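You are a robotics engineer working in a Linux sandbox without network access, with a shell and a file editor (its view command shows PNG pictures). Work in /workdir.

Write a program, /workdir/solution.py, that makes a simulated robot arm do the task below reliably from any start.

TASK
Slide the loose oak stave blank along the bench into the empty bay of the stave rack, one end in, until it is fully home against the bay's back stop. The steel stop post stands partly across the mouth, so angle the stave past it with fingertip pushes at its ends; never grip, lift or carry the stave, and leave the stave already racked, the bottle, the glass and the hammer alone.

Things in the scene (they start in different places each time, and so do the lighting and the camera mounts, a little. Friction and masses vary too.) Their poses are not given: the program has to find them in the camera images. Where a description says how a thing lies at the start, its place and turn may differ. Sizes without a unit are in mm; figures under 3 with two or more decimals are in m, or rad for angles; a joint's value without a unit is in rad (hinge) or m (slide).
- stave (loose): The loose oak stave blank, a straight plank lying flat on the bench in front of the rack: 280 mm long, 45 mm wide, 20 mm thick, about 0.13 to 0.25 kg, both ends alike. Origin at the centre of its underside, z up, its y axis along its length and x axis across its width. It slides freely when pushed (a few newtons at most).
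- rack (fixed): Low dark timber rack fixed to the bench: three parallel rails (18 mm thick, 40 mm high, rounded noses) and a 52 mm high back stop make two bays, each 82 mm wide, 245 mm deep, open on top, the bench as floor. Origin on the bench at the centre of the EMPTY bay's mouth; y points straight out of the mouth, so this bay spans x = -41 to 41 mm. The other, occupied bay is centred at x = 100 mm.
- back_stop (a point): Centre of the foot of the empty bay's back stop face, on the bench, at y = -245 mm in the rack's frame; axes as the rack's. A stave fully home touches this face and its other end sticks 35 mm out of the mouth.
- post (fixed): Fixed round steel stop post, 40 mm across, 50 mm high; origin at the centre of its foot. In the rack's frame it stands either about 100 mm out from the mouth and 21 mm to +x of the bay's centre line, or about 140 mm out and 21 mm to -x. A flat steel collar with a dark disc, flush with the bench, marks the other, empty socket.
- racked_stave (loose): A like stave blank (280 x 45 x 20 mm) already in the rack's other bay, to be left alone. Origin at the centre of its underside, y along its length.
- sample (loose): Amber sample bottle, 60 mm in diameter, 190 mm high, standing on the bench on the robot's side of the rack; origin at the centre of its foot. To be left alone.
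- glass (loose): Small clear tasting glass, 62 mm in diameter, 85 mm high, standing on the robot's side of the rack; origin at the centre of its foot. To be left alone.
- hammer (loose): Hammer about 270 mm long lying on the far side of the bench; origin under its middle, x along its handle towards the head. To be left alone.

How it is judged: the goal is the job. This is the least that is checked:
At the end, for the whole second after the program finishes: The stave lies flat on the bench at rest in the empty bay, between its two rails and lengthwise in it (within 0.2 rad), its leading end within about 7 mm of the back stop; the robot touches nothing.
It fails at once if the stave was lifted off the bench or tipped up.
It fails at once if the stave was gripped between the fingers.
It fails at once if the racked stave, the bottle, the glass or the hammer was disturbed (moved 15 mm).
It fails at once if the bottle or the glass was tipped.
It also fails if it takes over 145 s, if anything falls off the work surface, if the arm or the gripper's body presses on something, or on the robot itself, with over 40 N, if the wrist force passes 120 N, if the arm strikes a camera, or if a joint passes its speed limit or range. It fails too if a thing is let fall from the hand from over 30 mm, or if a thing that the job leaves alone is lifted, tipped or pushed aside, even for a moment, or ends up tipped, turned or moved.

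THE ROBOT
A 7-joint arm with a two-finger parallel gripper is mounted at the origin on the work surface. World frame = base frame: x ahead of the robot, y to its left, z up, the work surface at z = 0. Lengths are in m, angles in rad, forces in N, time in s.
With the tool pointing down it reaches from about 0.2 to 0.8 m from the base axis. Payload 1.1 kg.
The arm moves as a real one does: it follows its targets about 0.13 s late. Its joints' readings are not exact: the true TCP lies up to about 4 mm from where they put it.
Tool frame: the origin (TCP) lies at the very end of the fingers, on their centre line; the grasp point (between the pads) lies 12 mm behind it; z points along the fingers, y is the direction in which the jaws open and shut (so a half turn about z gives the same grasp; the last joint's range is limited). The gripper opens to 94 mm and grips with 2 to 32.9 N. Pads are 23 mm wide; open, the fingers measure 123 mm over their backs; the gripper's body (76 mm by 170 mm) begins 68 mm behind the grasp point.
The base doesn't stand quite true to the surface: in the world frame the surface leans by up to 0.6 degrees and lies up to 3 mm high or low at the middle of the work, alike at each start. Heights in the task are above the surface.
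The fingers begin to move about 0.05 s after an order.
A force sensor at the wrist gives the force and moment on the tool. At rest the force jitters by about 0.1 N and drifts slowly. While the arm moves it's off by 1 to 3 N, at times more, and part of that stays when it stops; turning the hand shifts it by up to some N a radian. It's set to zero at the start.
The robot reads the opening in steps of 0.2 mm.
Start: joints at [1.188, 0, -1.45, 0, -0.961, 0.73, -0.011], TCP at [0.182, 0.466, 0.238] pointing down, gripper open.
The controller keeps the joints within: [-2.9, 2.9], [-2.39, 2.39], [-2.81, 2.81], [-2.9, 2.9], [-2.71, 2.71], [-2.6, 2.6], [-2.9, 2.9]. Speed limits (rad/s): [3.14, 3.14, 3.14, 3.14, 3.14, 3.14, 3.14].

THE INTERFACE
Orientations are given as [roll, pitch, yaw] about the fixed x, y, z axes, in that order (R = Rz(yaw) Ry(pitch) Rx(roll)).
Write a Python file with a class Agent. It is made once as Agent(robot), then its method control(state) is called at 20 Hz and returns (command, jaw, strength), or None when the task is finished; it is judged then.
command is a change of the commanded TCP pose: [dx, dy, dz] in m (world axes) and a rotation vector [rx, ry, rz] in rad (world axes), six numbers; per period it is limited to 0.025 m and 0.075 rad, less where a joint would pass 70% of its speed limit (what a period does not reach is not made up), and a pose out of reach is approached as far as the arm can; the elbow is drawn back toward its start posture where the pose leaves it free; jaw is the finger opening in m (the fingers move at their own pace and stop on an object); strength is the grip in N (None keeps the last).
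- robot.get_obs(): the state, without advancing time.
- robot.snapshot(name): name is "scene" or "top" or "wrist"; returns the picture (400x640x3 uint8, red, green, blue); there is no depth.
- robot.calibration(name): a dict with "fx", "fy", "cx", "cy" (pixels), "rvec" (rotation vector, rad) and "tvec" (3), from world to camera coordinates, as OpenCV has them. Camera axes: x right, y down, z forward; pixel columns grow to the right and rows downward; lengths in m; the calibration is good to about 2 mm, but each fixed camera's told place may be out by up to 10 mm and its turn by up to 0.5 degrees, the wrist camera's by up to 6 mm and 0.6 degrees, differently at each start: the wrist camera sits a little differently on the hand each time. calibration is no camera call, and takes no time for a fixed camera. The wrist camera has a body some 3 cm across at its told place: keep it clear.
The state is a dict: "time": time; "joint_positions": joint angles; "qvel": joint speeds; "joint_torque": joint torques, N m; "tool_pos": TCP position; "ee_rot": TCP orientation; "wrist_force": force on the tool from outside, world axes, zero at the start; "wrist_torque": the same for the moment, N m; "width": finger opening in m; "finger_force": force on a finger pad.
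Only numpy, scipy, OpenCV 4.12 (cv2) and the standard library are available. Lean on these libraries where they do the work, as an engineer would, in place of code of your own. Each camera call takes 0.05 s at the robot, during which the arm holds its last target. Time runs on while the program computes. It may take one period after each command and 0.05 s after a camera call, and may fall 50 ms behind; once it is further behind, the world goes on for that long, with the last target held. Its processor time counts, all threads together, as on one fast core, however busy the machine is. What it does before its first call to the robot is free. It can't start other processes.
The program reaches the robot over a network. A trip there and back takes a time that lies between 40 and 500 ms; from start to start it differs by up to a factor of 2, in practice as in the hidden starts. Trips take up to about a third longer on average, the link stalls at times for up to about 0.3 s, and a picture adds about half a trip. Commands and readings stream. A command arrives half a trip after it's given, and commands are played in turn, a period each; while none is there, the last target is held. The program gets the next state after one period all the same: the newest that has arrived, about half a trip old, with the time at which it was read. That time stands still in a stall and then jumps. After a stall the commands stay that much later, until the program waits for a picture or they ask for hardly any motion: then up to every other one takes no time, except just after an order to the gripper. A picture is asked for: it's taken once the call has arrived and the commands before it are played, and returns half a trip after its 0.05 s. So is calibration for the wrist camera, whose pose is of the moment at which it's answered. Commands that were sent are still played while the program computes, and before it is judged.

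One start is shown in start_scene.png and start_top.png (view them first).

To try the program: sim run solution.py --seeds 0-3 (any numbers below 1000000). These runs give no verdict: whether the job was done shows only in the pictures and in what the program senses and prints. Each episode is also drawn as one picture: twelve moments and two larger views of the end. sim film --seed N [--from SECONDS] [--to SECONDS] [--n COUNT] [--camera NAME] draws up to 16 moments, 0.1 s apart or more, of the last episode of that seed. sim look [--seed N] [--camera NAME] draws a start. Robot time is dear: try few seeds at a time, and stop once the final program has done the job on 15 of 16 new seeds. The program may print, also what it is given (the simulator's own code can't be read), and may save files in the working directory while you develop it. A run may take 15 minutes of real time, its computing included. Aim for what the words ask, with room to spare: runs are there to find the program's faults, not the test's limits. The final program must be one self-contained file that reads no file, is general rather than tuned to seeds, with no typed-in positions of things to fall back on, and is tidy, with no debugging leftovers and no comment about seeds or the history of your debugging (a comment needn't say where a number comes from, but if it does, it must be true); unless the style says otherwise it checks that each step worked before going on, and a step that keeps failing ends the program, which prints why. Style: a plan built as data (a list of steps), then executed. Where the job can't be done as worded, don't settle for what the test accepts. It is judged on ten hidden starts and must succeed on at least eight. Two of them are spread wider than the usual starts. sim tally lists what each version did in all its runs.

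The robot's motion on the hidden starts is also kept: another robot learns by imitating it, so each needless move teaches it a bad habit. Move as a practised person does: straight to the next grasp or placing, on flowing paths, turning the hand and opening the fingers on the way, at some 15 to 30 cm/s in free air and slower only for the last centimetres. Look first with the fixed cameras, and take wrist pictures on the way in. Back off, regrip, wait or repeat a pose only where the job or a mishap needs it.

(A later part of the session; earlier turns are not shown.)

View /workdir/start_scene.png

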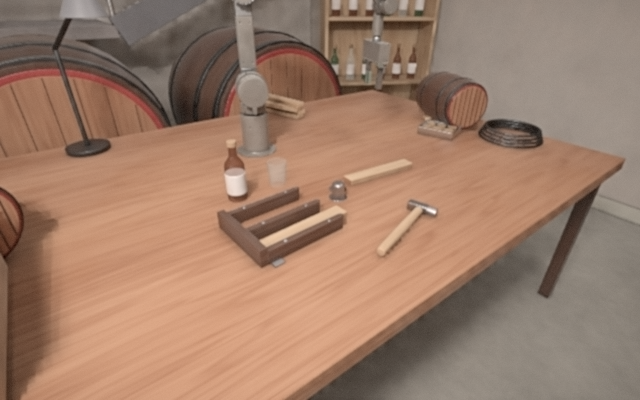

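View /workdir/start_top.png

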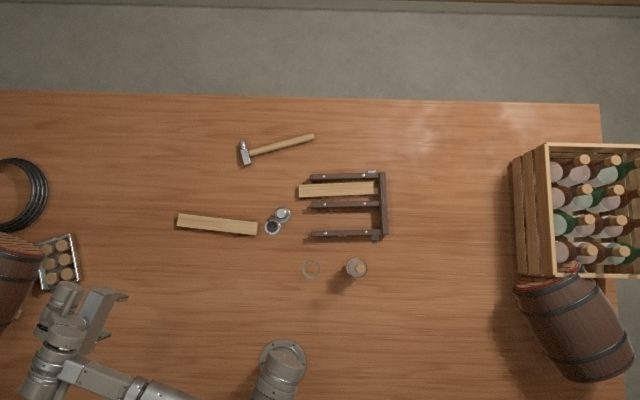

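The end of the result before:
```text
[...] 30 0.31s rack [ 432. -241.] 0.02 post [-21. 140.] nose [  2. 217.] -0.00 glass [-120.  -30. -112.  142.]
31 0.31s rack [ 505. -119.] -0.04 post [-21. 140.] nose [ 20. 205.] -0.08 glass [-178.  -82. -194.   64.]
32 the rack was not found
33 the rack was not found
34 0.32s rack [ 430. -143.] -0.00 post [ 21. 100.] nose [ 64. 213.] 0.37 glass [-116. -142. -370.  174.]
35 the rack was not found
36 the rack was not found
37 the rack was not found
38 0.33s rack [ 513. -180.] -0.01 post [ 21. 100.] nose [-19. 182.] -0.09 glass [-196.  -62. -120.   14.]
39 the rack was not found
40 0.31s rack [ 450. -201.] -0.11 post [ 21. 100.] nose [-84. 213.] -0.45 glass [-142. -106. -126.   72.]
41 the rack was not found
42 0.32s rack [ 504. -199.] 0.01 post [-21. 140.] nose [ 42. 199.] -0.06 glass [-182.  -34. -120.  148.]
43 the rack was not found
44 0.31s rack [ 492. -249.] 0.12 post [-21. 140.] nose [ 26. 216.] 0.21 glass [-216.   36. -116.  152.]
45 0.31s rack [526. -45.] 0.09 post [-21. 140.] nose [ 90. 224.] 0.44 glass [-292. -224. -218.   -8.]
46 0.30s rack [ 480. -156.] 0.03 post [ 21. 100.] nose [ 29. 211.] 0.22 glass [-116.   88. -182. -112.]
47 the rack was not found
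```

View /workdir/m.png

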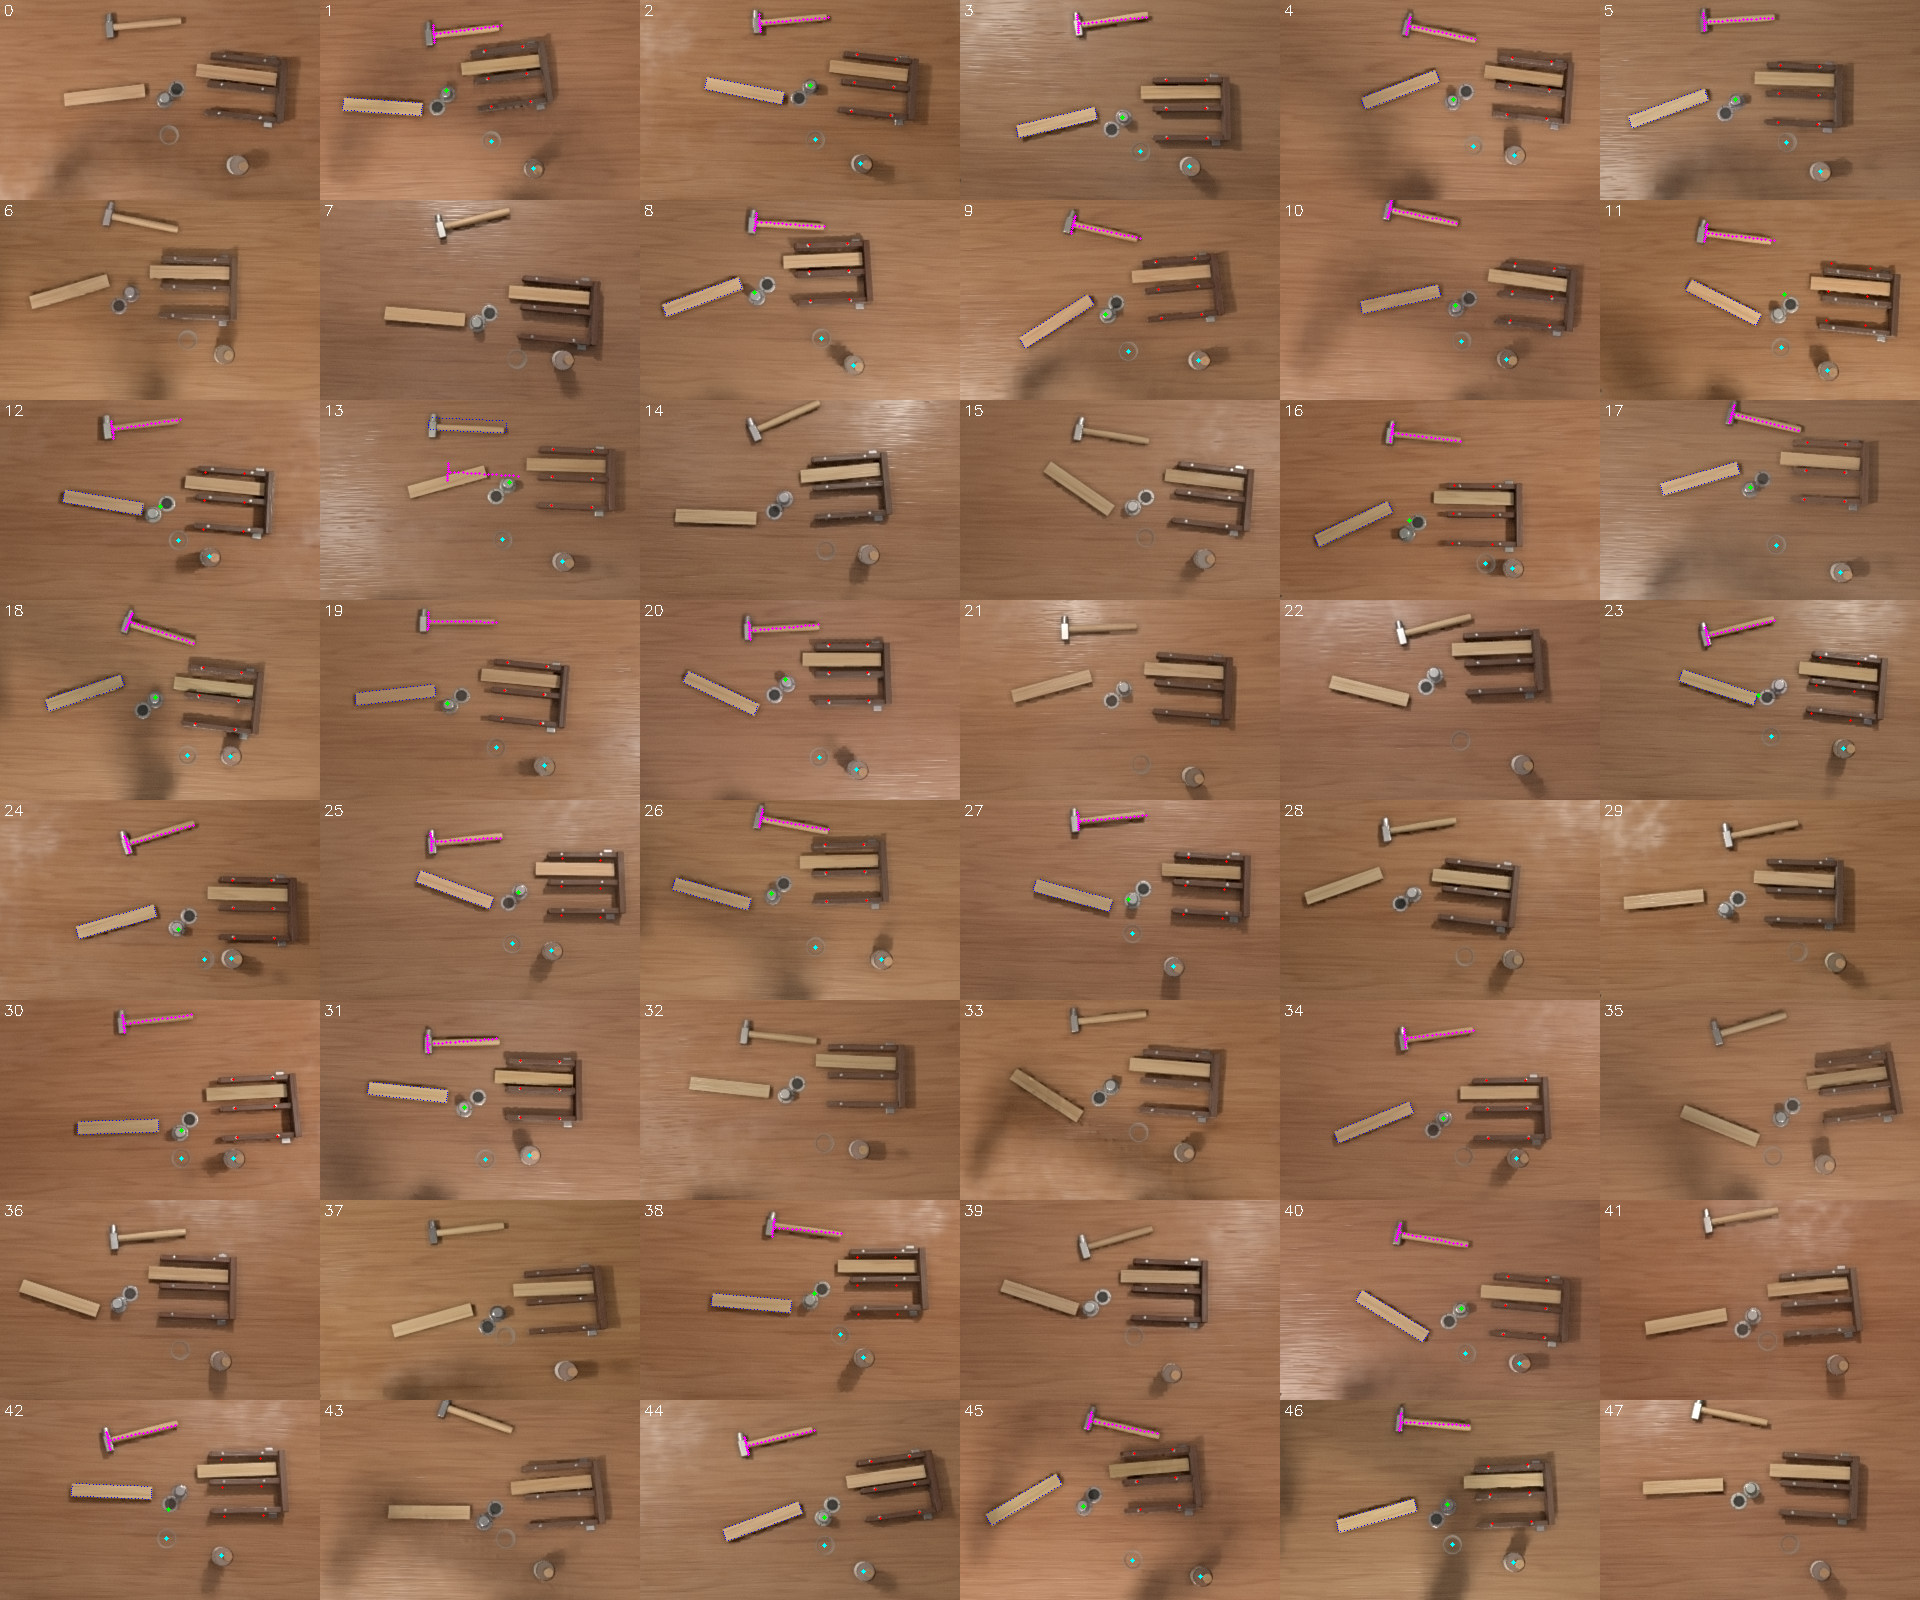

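```bash
cd /workdir; python3 - <<'E'
s=open('dev/a_vision.py').read()
a=s.index('def fit_rack');b=s.index('def find_post')
s=s[:a]+'''def fit_rack(picture, guess):
    """The rack's pose from the bright screw heads on its rails."""
    xx, yy, xy = (ndimage.gaussian_filter(picture.blue, 1.1, order=order)
                  for order in ((0, 2), (2, 0), (1, 1)))
    spots = np.maximum(-(xx + yy) / 2 - np.hypot((xx - yy) / 2, xy), 0)
    steel = cv2.GaussianBlur(picture.grey, (0, 0), 4)
    origins, matches = guess.outer(grid(0.04, 0.04, 0.002)), []
    for angle in guess.angle + np.arange(-0.15, 0.151, 0.01):
        turned = Pose(0, 0, angle)
        score = sum(picture.plan_view(np.sqrt(spots), origins + screw, RAIL_HEIGHT)
                    for screw in turned.outer(SCREWS))
        score += sum(5 * picture.plan_view(steel, origins + s, 0) for s in turned.outer(SOCKETS))
        peak = np.unravel_index(score.argmax(), score.shape)
        matches.append((score[peak], Pose(*origins[peak], angle)))
    _, rack = max(matches, key=lambda match: match[0])
    heads = []
    for screw in SCREWS:
        points = rack.outer(screw + grid(0.007, 0.007, 0.0005))
        view = picture.plan_view(spots, points, RAIL_HEIGHT)
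        weights = np.maximum(view - 0.5 * view.max(), 1e-9)
        heads.append(np.tensordot(weights, points, 2) / weights.sum())
    fit = least_squares(lambda p: (Pose(*p).outer(SCREWS) - heads).ravel(),
                        (rack.x, rack.y, rack.angle), loss="cauchy", f_scale=0.002)
    if np.sum(np.linalg.norm(fit.fun.reshape(-1, 2), axis=1) < 0.004) < 4:
        raise Failure("the rack was not found")
    fit_rack.heads = Pose(*fit.x).inner(heads)  #DEV
    return Pose(*fit.x)


'''+s[b:]
a=s.index('    places = []\n');b=s.index('def find_hammer')
s=s[:a]+'''    turns = np.linspace(0, 2 * np.pi, 32, endpoint=False)
    radii = GLASS_RADIUS + np.array([-0.011, -0.004, -0.002, 0, 0.007])
    circles = radii[:, None, None] * np.c_[np.cos(turns), np.sin(turns)]
    rings = []
    for _ in range(10):
        _, ring = best_match(view, points, ring_pattern, (0.044, 0.044), allowed=allowed)
        allowed &= np.linalg.norm(points - ring.xy, axis=-1) > 1.9 * GLASS_RADIUS
        grey = picture.plan_view(picture.grey, rack.outer(ring.xy + circles), 0.7 * GLASS_HEIGHT)
        # Unlike a glint on the bench, a true ring stands out all the way round.
        rings.append((np.percentile(grey[1:-1].max(0) - grey[-1], 20), ring.xy))
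    rings.sort(key=lambda ring: -ring[0])
    find_glassware.s = [r[0] for r in rings[:3]]  #DEV
    return np.array([place for _, place in rings[:2]])


'''.replace("[-0.011, -0.004","[-0.004").replace("grey[1:-1]","grey[:-1]")+s[b:]
s=s.replace('''    _, stave = best_match(oak, points, bar''','''    # Opening removes what is narrower than a stave, such as the hammer's handle.
    oak = cv2.morphologyEx(oak, cv2.MORPH_OPEN, cv2.getStructuringElement(cv2.MORPH_ELLIPSE, (7, 7)))
    _, stave = best_match(oak, points, bar''')
open('dev/a_vision.py','w').write(s)
t=open('dev/t_top.py').read()
t=t.replace("sc.glassware.ravel()*1e3)","""sc.glassware.ravel()*1e3,np.array(find_glassware.s)*1e3)
        P=Picture(im[...,::-1],cam);so=SOCKETS[0 if sc.post[0]<0 else 1];g=grid(.05,.05,.0005)+so
        r=lambda p:np.linalg.norm(p,axis=-1)
        _,d=best_match(P.plan_view(P.light,sc.rack.outer(g),0),g,lambda p:np.select([r(p)<.013,r(p)<.019,r(p)<.025],[0,-1.,1.]),(.03,.03),allowed=r(g-so)<.015);D.append(d.xy-so);H.append(fit_rack.heads)""").replace("out=[]","out=[];D=[];H=[]")
t+="np.set_printoptions(precision=1);print(np.median(D,0)*1e3,np.std(D,0)*1e3,np.array(D[:2])*1e3);print(np.median(H,0)*1e3,np.std(H,0)*1e3)\n"
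open('dev/t_top.py','w').write(t)
E
python3 dev/t_top.py 0 48
```

```text
0 the rack was not found
1 0.41s rack [530.  -5.] 0.11 post [ 21. 100.] nose [-22. 195.] -0.20 glass [-274. -160. -166.  -34.] [67. 55.  6.]
2 0.40s rack [ 531. -164.] -0.13 post [ 21. 100.] nose [-31. 190.] -0.08 glass [-222.  -98. -162.   62.] [114.  59.   6.]
3 0.40s rack [ 436. -141.] -0.02 post [ 21. 100.] nose [ 33. 196.] 0.24 glass [-146. -120.  -96.   42.] [159.  56.   2.]
4 0.42s rack [ 515. -217.] -0.13 post [-21. 140.] nose [ 65. 204.] 0.48 glass [-182.  -84. -168.   52.] [123.  32.   1.]
5 0.42s rack [490. -44.] -0.06 post [ 21. 100.] nose [ 38. 206.] 0.40 glass [-208. -196. -116.  -82.] [154.  68.  11.]
6 0.41s rack [514. -28.] -0.05 post [ 21. 100.] nose [ 69. 186.] 0.33 glass [-176. -222. -134. -102.] [119.  60.   3.]
7 0.40s rack [ 442. -167.] -0.10 post [-21. 140.] nose [-13. 191.] -0.00 glass [-120. -148. -128.    2.] [196.  72.   9.]
8 0.38s rack [557. -15.] 0.03 post [-21. 140.] nose [ 30. 196.] 0.31 glass [-268. -184. -178.  -82.] [88. 68.  6.]
9 0.41s rack [ 495. -120.] 0.08 post [-21. 140.] nose [ 43. 189.] 0.48 glass [-200. -154. -150.   74.] [139.  99.  10.]
10 0.40s rack [ 489. -225.] -0.13 post [-21. 140.] nose [ 37. 203.] 0.33 glass [-172.  -48. -130.  108.] [103.  72.   9.]
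11 0.40s rack [ 470. -237.] -0.12 post [-21. 140.] nose [-47. 209.] -0.36 glass [-194.  -38. -136.  122.] [77. 54. 11.]
12 0.40s rack [ 477. -151.] -0.11 post [-21. 140.] nose [ -9. 184.] -0.07 glass [-152.  -60. -108.   48.] [118.  85.  19.]
13 0.40s rack [ 545. -230.] -0.07 post [ 21. 100.] nose [ 64. 185.] 0.32 glass [-238.  -88. -176.  114.] [128.  53.  -0.]
14 0.41s rack [507. -78.] 0.05 post [ 21. 100.] nose [-40. 205.] -0.11 glass [-190. -168. -166.  -28.] [137.  56.  14.]
15 0.38s rack [ 494. -215.] -0.14 post [-21. 140.] nose [-45. 212.] -0.48 glass [-168. -118. -122.   82.] [147.  55.  15.]
16 0.41s rack [417. -47.] -0.03 post [-21. 140.] nose [ 75. 194.] 0.46 glass [-128. -226. -114. -138.] [110.  77.   4.]
17 0.43s rack [ 569. -139.] -0.06 post [-21. 140.] nose [ 54. 190.] 0.33 glass [-290. -176. -212.   42.] [129.  74.   3.]
18 0.45s rack [ 484. -109.] -0.14 post [ 21. 100.] nose [ 76. 224.] 0.46 glass [-140. -176. -156.  -34.] [109.  53.  10.]
19 0.43s rack [504. -63.] -0.13 post [-21. 140.] nose [ 26. 196.] 0.22 glass [-190. -204. -148.  -40.] [103.  54.   7.]
20 0.41s rack [556. -83.] -0.01 post [ 21. 100.] nose [-73. 205.] -0.44 glass [-276. -138. -236.  -14.] [64. 58. 14.]
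21 0.42s rack [ 527. -146.] -0.11 post [ 21. 100.] nose [ 57. 228.] 0.35 glass [-258. -148. -232.   24.] [111.  33.   0.]
22 the rack was not found
23 0.41s rack [ 532. -197.] -0.13 post [ 21. 100.] nose [-37. 179.] -0.19 glass [-170. -134. -160.  108.] [84. 66.  2.]
24 0.43s rack [ 436. -230.] -0.04 post [-21. 140.] nose [ 36. 219.] 0.30 glass [-122.  -42. -126.   48.] [163.  38.   5.]
25 0.41s rack [ 526. -267.] -0.02 post [ 21. 100.] nose [-23. 195.] -0.35 glass [-186.   -6. -164.  126.] [95. 59.  7.]
26 0.41s rack [557. -73.] 0.02 post [-21. 140.] nose [-47. 220.] -0.30 glass [-252. -220. -204.   -6.] [106.  69.   2.]
27 0.41s rack [ 528. -213.] -0.08 post [-21. 140.] nose [-47. 212.] -0.20 glass [-240.  -12. -140.  130.] [130.  56.  10.]
28 0.43s rack [510. -30.] -0.14 post [ 21. 100.] nose [ 81. 222.] 0.47 glass [-164. -264. -174. -108.] [127.  62.   4.]
29 the rack was not found
30 the rack was not found
31 0.40s rack [ 504. -118.] -0.04 post [-21. 140.] nose [ 20. 205.] -0.08 glass [-176.  -84. -194.   62.] [104.  68.   9.]
32 the rack was not found
33 the rack was not found
34 0.39s rack [ 432. -144.] 0.00 post [ 21. 100.] nose [ 63. 214.] 0.37 glass [-118. -142. -108.   34.] [98. 46.  4.]
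35 the rack was not found
36 0.42s rack [519. -25.] -0.06 post [-21. 140.] nose [-47. 212.] -0.28 glass [-200. -216. -170.  -82.] [147.  67.  10.]
37 0.43s rack [ 455. -194.] 0.05 post [ 21. 100.] nose [ 42. 192.] 0.20 glass [-188. -106.  -62.   82.] [174.  27.   8.]
38 0.42s rack [ 535. -205.] -0.00 post [-21. 140.] nose [-40. 207.] -0.10 glass [-218.  -34. -142.   40.] [110.  54.  17.]
39 0.42s rack [505. -69.] -0.05 post [-21. 140.] nose [-28. 187.] -0.27 glass [-228. -142. -114.  -16.] [88. 59. 10.]
40 0.41s rack [ 450. -203.] -0.11 post [ 21. 100.] nose [-83. 215.] -0.45 glass [-142. -104. -126.   74.] [88. 52.  4.]
41 the rack was not found
42 0.42s rack [ 527. -205.] 0.00 post [ 21. 100.] nose [ 18. 206.] -0.06 glass [-204.  -28. -144.  154.] [144.  78.   4.]
43 the rack was not found
44 0.40s rack [ 494. -248.] 0.13 post [-21. 140.] nose [ 25. 215.] 0.21 glass [-218.   36. -116.  152.] [165.  61.   1.]
45 the rack was not found
46 0.42s rack [ 474. -156.] 0.03 post [ 21. 100.] nose [ 35. 211.] 0.22 glass [-110.   88. -176. -112.] [122. 115.   7.]
47 the rack was not found
[1. 1.] [1.7 2.7] [[ 1.   3.5]
 [-0.5 -3. ]]
[[ -49.7  -48.4]
 [ -49.3 -186.8]
 [  50.2  -48.5]
 [  50.2 -186.8]
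 [ 149.3  -48.2]
 [ 149.1 -186.7]] [[0.7 1. ]
 [0.7 1. ]
 [0.4 0.8]
 [0.3 1. ]
 [0.8 0.7]
 [0.9 1. ]]
```

```bash
cd /workdir; sed -i 's/for y in (-0.050, -0.185)/for y in (-0.050, -0.190)/' dev/a_vision.py; python3 dev/t_top.py 0 48 | grep -v "s rack"; for s in $(seq 48 95); do p=$(sim look --seed $s --camera top | awk '{print $2}'); mv $p looks/top_$s.png; done; python3 dev/t_top.py 48 96
```

View /workdir/m.png

```text
[ 1.  -0.8] [1.5 2.9] [[1.5 3. ]
 [1.  0.5]]
[[ -49.9  -50.3]
 [ -49.6 -189.7]
 [  50.2  -50.3]
 [  50.2 -189.6]
 [ 149.6  -50.4]
 [ 149.4 -189.7]] [[1.  0.8]
 [0.9 0.7]
 [0.4 0.9]
 [0.3 0.8]
 [0.9 0.6]
 [1.1 0.8]]
48 0.41s rack [604. -51.] 0.01 post [ 21. 100.] nose [-68. 204.] -0.32 glass [-308. -270. -234.  -88.] [166.  47.   3.]
49 0.39s rack [ 567. -139.] 0.03 post [ 21. 100.] nose [ 67. 199.] 0.43 glass [-274.  -80. -186.   16.] [130.  45.  10.]
50 0.39s rack [ 555. -174.] 0.09 post [ 21. 100.] nose [-62. 205.] -0.38 glass [-214.   66. -244.  -18.] [102.  87.   5.]
51 0.40s rack [ 490. -206.] -0.10 post [ 21. 100.] nose [  4. 178.] -0.10 glass [-182.  -24. -186.  100.] [122.  83.   4.]
52 0.41s rack [477. -84.] -0.13 post [-21. 140.] nose [ 64. 198.] 0.48 glass [-174. -206. -140.    2.] [116.  70.   6.]
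53 0.42s rack [ 534. -119.] 0.11 post [ 21. 100.] nose [-54. 212.] -0.31 glass [-242. -136. -140.   56.] [134.  57.   9.]
54 0.40s rack [588. -93.] 0.01 post [-21. 140.] nose [ 51. 187.] 0.27 glass [-242. -122. -220.  -10.] [144.  93.   6.]
55 0.39s rack [ 563. -172.] -0.09 post [-21. 140.] nose [-49. 185.] -0.42 glass [-226. -134. -216.   74.] [111.  61.   4.]
56 0.39s rack [ 434. -141.] 0.07 post [ 21. 100.] nose [ 56. 212.] 0.35 glass [-122. -108.  -74.   84.] [165.  89.   4.]
57 0.40s rack [ 561. -131.] -0.04 post [-21. 140.] nose [  8. 214.] 0.04 glass [-208. -150. -228.   10.] [128.  75.  10.]
58 0.39s rack [570. -81.] -0.10 post [ 21. 100.] nose [-47. 212.] -0.24 glass [-244. -238. -236.  -52.] [138.  49.   4.]
59 0.40s rack [617. -76.] -0.07 post [ 21. 100.] nose [ 55. 189.] 0.30 glass [-336. -212. -242.  -36.] [183.  63.  13.]
60 0.40s rack [513. -60.] 0.08 post [-21. 140.] nose [-13. 196.] 0.10 glass [-212. -172. -172.    2.] [93. 60.  8.]
61 0.41s rack [ 445. -100.] 0.03 post [ 21. 100.] nose [-30. 203.] -0.26 glass [-196. -100. -110.   42.] [158.  59.   5.]
62 0.40s rack [437. -21.] -0.06 post [-21. 140.] nose [-79. 191.] -0.37 glass [-124. -180. -118.  -70.] [94. 86.  4.]
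63 0.39s rack [ 560. -112.] -0.00 post [ 21. 100.] nose [-25. 189.] -0.17 glass [-210. -100. -202.   -6.] [135.  52.   2.]
64 0.40s rack [ 514. -212.] -0.03 post [ 21. 100.] nose [ 67. 222.] 0.46 glass [-184.  -20. -214.   68.] [131.  44.   3.]
65 0.40s rack [ 615. -119.] -0.10 post [ 21. 100.] nose [-44. 224.] -0.12 glass [-302. -168. -292.    8.] [120.  69.  21.]
66 0.40s rack [ 575. -154.] 0.01 post [ 21. 100.] nose [-36. 189.] -0.27 glass [-242. -104. -256.   -4.] [152.  58.  -0.]
67 0.38s rack [ 541. -105.] -0.07 post [-21. 140.] nose [ 36. 226.] 0.46 glass [-254. -158. -226.  -34.] [136.  58.  21.]
68 0.37s rack [ 506. -148.] 0.05 post [-21. 140.] nose [-11. 216.] -0.18 glass [-204. -166. -190.   22.] [89. 49. 10.]
69 0.38s rack [ 526. -132.] 0.04 post [-21. 140.] nose [-53. 230.] -0.49 glass [-204. -146. -148.   68.] [145.  69.  -1.]
70 0.38s rack [464. -24.] 0.09 post [ 21. 100.] nose [-44. 190.] -0.27 glass [-206. -208. -134.  -74.] [128.  63.   6.]
71 0.40s rack [613. -62.] 0.02 post [-21. 140.] nose [ 51. 201.] 0.41 glass [-282. -234. -252.  -58.] [111.  44.  13.]
72 0.42s rack [ 393. -181.] -0.12 post [ 21. 100.] nose [ -8. 205.] 0.00 glass [-126.  -70.  -58.   84.] [164.  40.   3.]
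73 0.42s rack [604. -55.] 0.09 post [-21. 140.] nose [-76. 202.] -0.38 glass [-274. -152. -256.  -24.] [103.  60.  18.]
74 0.40s rack [533. -17.] 0.02 post [-21. 140.] nose [ 67. 212.] 0.29 glass [-224. -228. -186.  -52.] [180.  64.   7.]
75 0.40s rack [ 554. -179.] 0.05 post [-21. 140.] nose [ 86. 186.] 0.48 glass [-240.  -50. -180.   72.] [102.  56.  13.]
76 0.42s rack [ 519. -210.] 0.03 post [-21. 140.] nose [-54. 197.] -0.18 glass [-214.   -2. -156.   74.] [160.  91.  12.]
77 0.40s rack [469. -74.] -0.08 post [-21. 140.] nose [ 59. 186.] 0.37 glass [-164. -240. -152.  -48.] [173.  46.  10.]
78 0.39s rack [595. -58.] 0.07 post [-21. 140.] nose [ 36. 219.] 0.36 glass [-236. -186. -210.  -70.] [141.  44.  12.]
79 0.39s rack [ 543. -241.] -0.15 post [ 21. 100.] nose [ 68. 197.] 0.46 glass [-262.  -26. -224.   62.] [100.  41.   2.]
80 0.40s rack [ 507. -235.] -0.01 post [ 21. 100.] nose [  5. 197.] 0.13 glass [-188.  -68. -122.  100.] [111.  64.  15.]
81 0.41s rack [477. -52.] 0.04 post [-21. 140.] nose [ -9. 194.] -0.18 glass [-154. -190. -126.  -82.] [108.  46.   2.]
82 0.40s rack [567. -75.] 0.07 post [-21. 140.] nose [-64. 222.] -0.39 glass [-234. -180. -184.   22.] [99. 57. 10.]
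83 0.41s rack [597. -64.] -0.04 post [-21. 140.] nose [  9. 204.] 0.03 glass [-264. -208. -228.  -70.] [152.  83.  24.]
84 0.41s rack [ 602. -120.] 0.07 post [-21. 140.] nose [-25. 194.] -0.14 glass [-270.  -44. -200.   24.] [105.  61.   1.]
85 0.40s rack [ 478. -107.] -0.00 post [-21. 140.] nose [ 63. 189.] 0.46 glass [-186. -112. -148.   38.] [149.  52.   6.]
86 0.38s rack [ 480. -120.] -0.04 post [-21. 140.] nose [ 50. 204.] 0.46 glass [-190. -128. -136.   10.] [195.  85.   6.]
87 0.39s rack [616. -87.] -0.02 post [-21. 140.] nose [ 24. 189.] 0.38 glass [-252. -186. -224.  -24.] [189.  92.  13.]
88 0.41s rack [ 504. -206.] 0.02 post [ 21. 100.] nose [ 59. 209.] 0.36 glass [-174.  -54.  -90.  106.] [146.  59.   7.]
89 0.40s rack [425. -24.] -0.15 post [ 21. 100.] nose [ 84. 227.] 0.42 glass [-140. -210. -124.  -86.] [95. 49. 10.]
90 0.40s rack [ 479. -222.] -0.02 post [-21. 140.] nose [ 47. 195.] 0.18 glass [-216.  -62. -120.  158.] [147.  66.   5.]
91 0.38s rack [497. -62.] -0.05 post [-21. 140.] nose [ 27. 209.] 0.05 glass [-162. -184. -128.  -86.] [97. 68.  8.]
92 0.39s rack [623. -62.] -0.04 post [-21. 140.] nose [-23. 197.] -0.04 glass [-290. -200. -224.  -18.] [141.  71.  24.]
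93 0.41s rack [ 593. -123.] -0.04 post [ 21. 100.] nose [ 80. 186.] 0.34 glass [-332. -150. -202.   60.] [109.  55.   4.]
94 0.40s rack [ 482. -102.] -0.15 post [ 21. 100.] nose [ 17. 215.] -0.03 glass [-172. -122. -156.   14.] [117.  71.  13.]
95 0.42s rack [ 492. -130.] -0.07 post [-21. 140.] nose [-17. 198.] -0.15 glass [-134. -158. -116.   70.] [135.  64.  15.]
[1. 0.] [1.5 2.7] [[ 0.   2.5]
 [ 2.  -2. ]]
[[ -50.2  -50.2]
 [ -50.1 -189.8]
 [  50.1  -50.2]
 [  50.1 -190. ]
 [ 150.   -49.8]
 [ 149.9 -190. ]] [[0.8 0.7]
 [0.8 0.7]
 [0.3 0.6]
 [0.3 0.7]
 [0.9 0.8]
 [0.9 0.8]]
```

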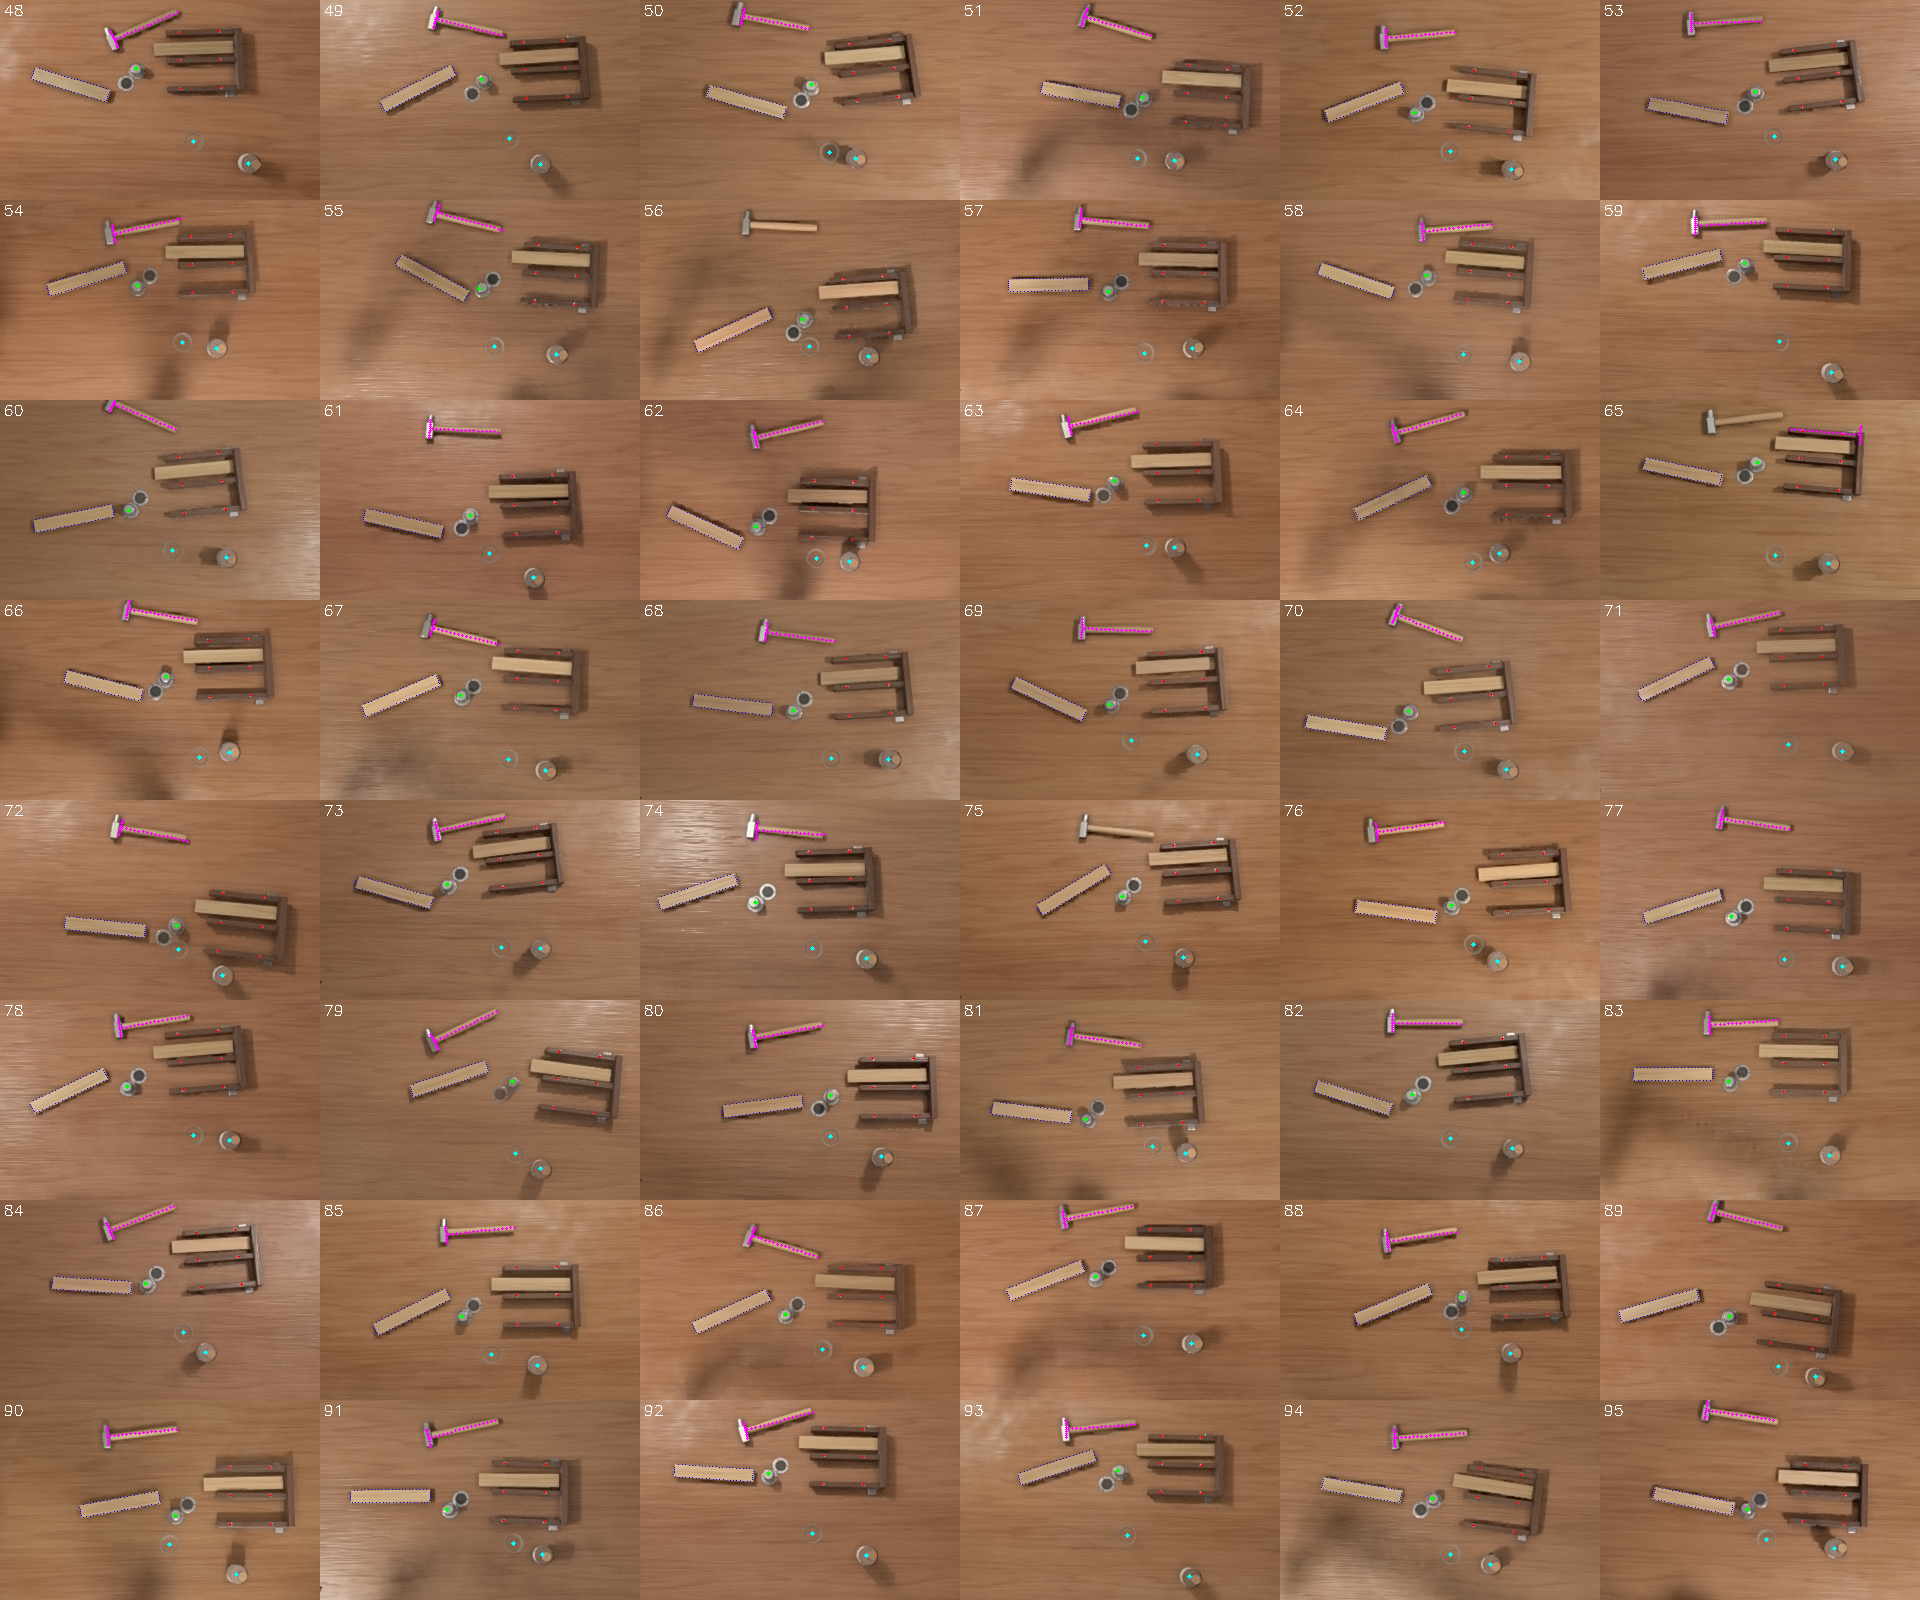

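```bash
cd /workdir; python3 - <<'E'
s=open('dev/a_vision.py').read()
a=s.index('def best_match');b=s.index('def rack_pattern')
s=s[:a]+'''def best_match(layers, points, half_size, angles=(0.0,), allowed=True):
    """The pose at which the weakest of the (plan view, pattern) layers responds best.

    pattern(points) is positive where its view should be high and negative where low.
    """
    patch = grid(*half_size, np.linalg.norm(points[0, 1] - points[0, 0]))
    matches = []
    for angle in angles:
        response = np.where(allowed, np.inf, -np.inf)
        for view, pattern in layers:
            weights = pattern(Pose(0, 0, angle).inner(patch))
            high, low = np.maximum(weights, 0), np.maximum(-weights, 0)
            kernel = np.float32(high / high.sum() - low / low.sum())
            response = np.minimum(response, cv2.filter2D(view, -1, kernel))
        peak = np.unravel_index(response.argmax(), response.shape)
        matches.append((response[peak], Pose(*points[peak], angle)))
    return max(matches, key=lambda match: match[0])[1]


def bar_pattern(half_size, centre=(0, 0)):
    def pattern(points):
        distance = box_distance(points - centre, half_size)
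        return np.select([distance < 0, distance < 0.012], [1.0, -1.0])
    return pattern


'''+s[b:]
a=s.index('def find_hammer');b=s.index('@dataclass(frozen=True)\nclass Scene')
s=s[:a]+'''def find_hammer(picture, rack):
    """Points along the hammer's head and handle."""
    points = grid(0.25, 0.45, 0.005) + (0.33, 0.05)
    grey, oak, light = (picture.plan_view(channel, rack.outer(points), THICKNESS)
                        for channel in (picture.grey, picture.oak, picture.light))
    handle_centre = (0, -HANDLE_HALF_SIZE[1] - HEAD_HALF_SIZE[1])
    angles = np.arange(-1.0, 1.01, 0.1)
    head = best_match([(grey, bar_pattern(HEAD_HALF_SIZE)),
                       (light + 4 * oak, bar_pattern(HANDLE_HALF_SIZE, handle_centre))],
                      points, (0.24, 0.27), np.r_[angles, angles + np.pi],
                      allowed=(points[..., 0] > 0.19) | (points[..., 1] > 0.06))
    return head.outer(np.vstack([grid(HEAD_HALF_SIZE[0] - HEAD_HALF_SIZE[1], 0, 0.008)[0],
                                 grid(0, HANDLE_HALF_SIZE[1], 0.015)[:, 0] + handle_centre]))


'''+s[b:]
s=s.replace("_, ring = best_match(view, points, ring_pattern,","ring = best_match([(view, ring_pattern)], points,")
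s=s.replace("_, rack = best_match(light + 4 * oak, points, rack_pattern, (0.32, 0.34),\n   ","rack = best_match([(light + 4 * oak, rack_pattern)], points, (0.32, 0.34),\n")
s=s.replace("_, stave = best_match(oak, points, bar_pattern((HALF_WIDTH, HALF_LENGTH)), (0.16, 0.16),\n   ","stave = best_match([(oak, bar_pattern((HALF_WIDTH, HALF_LENGTH)))], points, (0.16, 0.16),\n")
open('dev/a_vision.py','w').write(s)
t=open('dev/t_top.py').read()
import re
t=re.sub(r"        _,d=best_match.*\n","        D.append(sc.rack.outer(sc.hammer[4]));H.append(fit_rack.heads)\n",t)
t+="print(np.min(D,0)*1e3,np.max(D,0)*1e3)\n"
open('dev/t_top.py','w').write(t)
E
python3 dev/t_top.py 0 96 | tail -16
cat > dev/t_hand.py <<'E'
import sys,pickle; sys.path.insert(0,'dev')
from a_vision import *
np.set_printoptions(precision=1,suppress=True,linewidth=200)
d=pickle.load(open('data/p0_87059.pkl','rb'))
Rt=Rotation.from_euler('xyz',d['st']['ee_rot']);told=Camera.from_calibration(d['wrist'][1]).moved(Rt.inv(),-Rt.inv().apply(d['st']['tool_pos']))
def model(a,b,L,w=0.047):
    E=[((-a,w+.001,0),(-a,w+.007,0),(0,0,1)),((-a+.002,w,-.001),(-a+.002,w,-.011),(0,-1,0)),((b,w,-.003),(b,w,-L+.002),(0,-1,0)),((b,w+.001,-L),(b,w+.007,-L),(1,0,0)),
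       ((-a,-w-.001,0),(-a,-w-.007,0),(0,0,1)),((-a+.002,-w,-.0005),(-a+.002,-w,-.005),(0,1,0))]
    n=8
    return (np.vstack([np.linspace(p,q,n) for p,q,_ in E]),np.repeat([unit(np.subtract(q,p)) for p,q,_ in E],n,0),np.repeat([o for *_,o in E],n,0).astype(float))
pics=[Picture(cv2.imread(f'looks/wrist_{i}.png')[...,::-1],told) for i in range(36)]
for L in (0.034,0.036,0.038,0.040):
  M=model(.0097,.0115,L);res=[];out=[]
  for P in pics:
    sh=np.stack(np.meshgrid(*[np.arange(-7,7.1,1)*1e-3]*3),-1).reshape(-1,3)
    px=told.project(M[0]-sh[:,None]);nr=project_outline(told,*M)[1]
    sc=np.clip(sample(P.unred,px-2*nr)-sample(P.unred,px+2*nr),-20,20).sum(1);s0=sh[sc.argmax()]
    c,f=fit_outline(P.unred,lambda c:project_outline(replace(told,place=told.place+s0+c),*M),(.004,)*3,(3,2),5)
    res.append(np.r_[(s0+c)*1e3,f.reshape(-1,8).sum(1)])
    im=cv2.resize(cv2.imread(f'looks/wrist_{len(res)-1}.png'),None,fx=3,fy=3)
    for q in replace(told,place=told.place+s0+c).project(M[0]): cv2.circle(im,(int(q[0]*3+1.5),int(q[1]*3+1.5)),2,(0,255,0),-1)
    out.append(im[720:,560:1500])
  print(L,np.mean(res,0),np.std(res,0)[:3])
  cv2.imwrite(f'h{int(L*1e3)}.png',np.vstack([np.hstack(out[i:i+2]) for i in (0,2,4)]))
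E
python3 dev/t_hand.py
```

```text
0.034 [-0.3 -0.6 -1.   7.4  7.9  8.   0.1  6.6  6.3] [2.9 2.2 3.3]
0.036 [-0.3 -0.6 -1.   7.2  8.   8.   0.1  6.9  6.3] [2.9 2.2 3.4]
0.038 [-0.2 -0.6 -0.8  7.3  7.9  8.   0.1  6.8  6.3] [3.  2.2 3.2]
0.04 [-0.2 -0.6 -0.9  7.   7.9  8.   0.2  6.9  6.3] [3.  2.2 3.2]
Traceback (most recent call last):
  File "/workdir/dev/t_top.py", line 13, in <module>
    sc,st=survey(Picture(im[...,::-1],cam))
          ~~~~~~^^^^^^^^^^^^^^^^^^^^^^^^^^^
  File "/workdir/dev/a_vision.py", line 342, in survey
    find_hammer(picture, rack, stave)), stave
    ~~~~~~~~~~~^^^^^^^^^^^^^^^^^^^^^^
TypeError: find_hammer() takes 2 positional arguments but 3 were given
```

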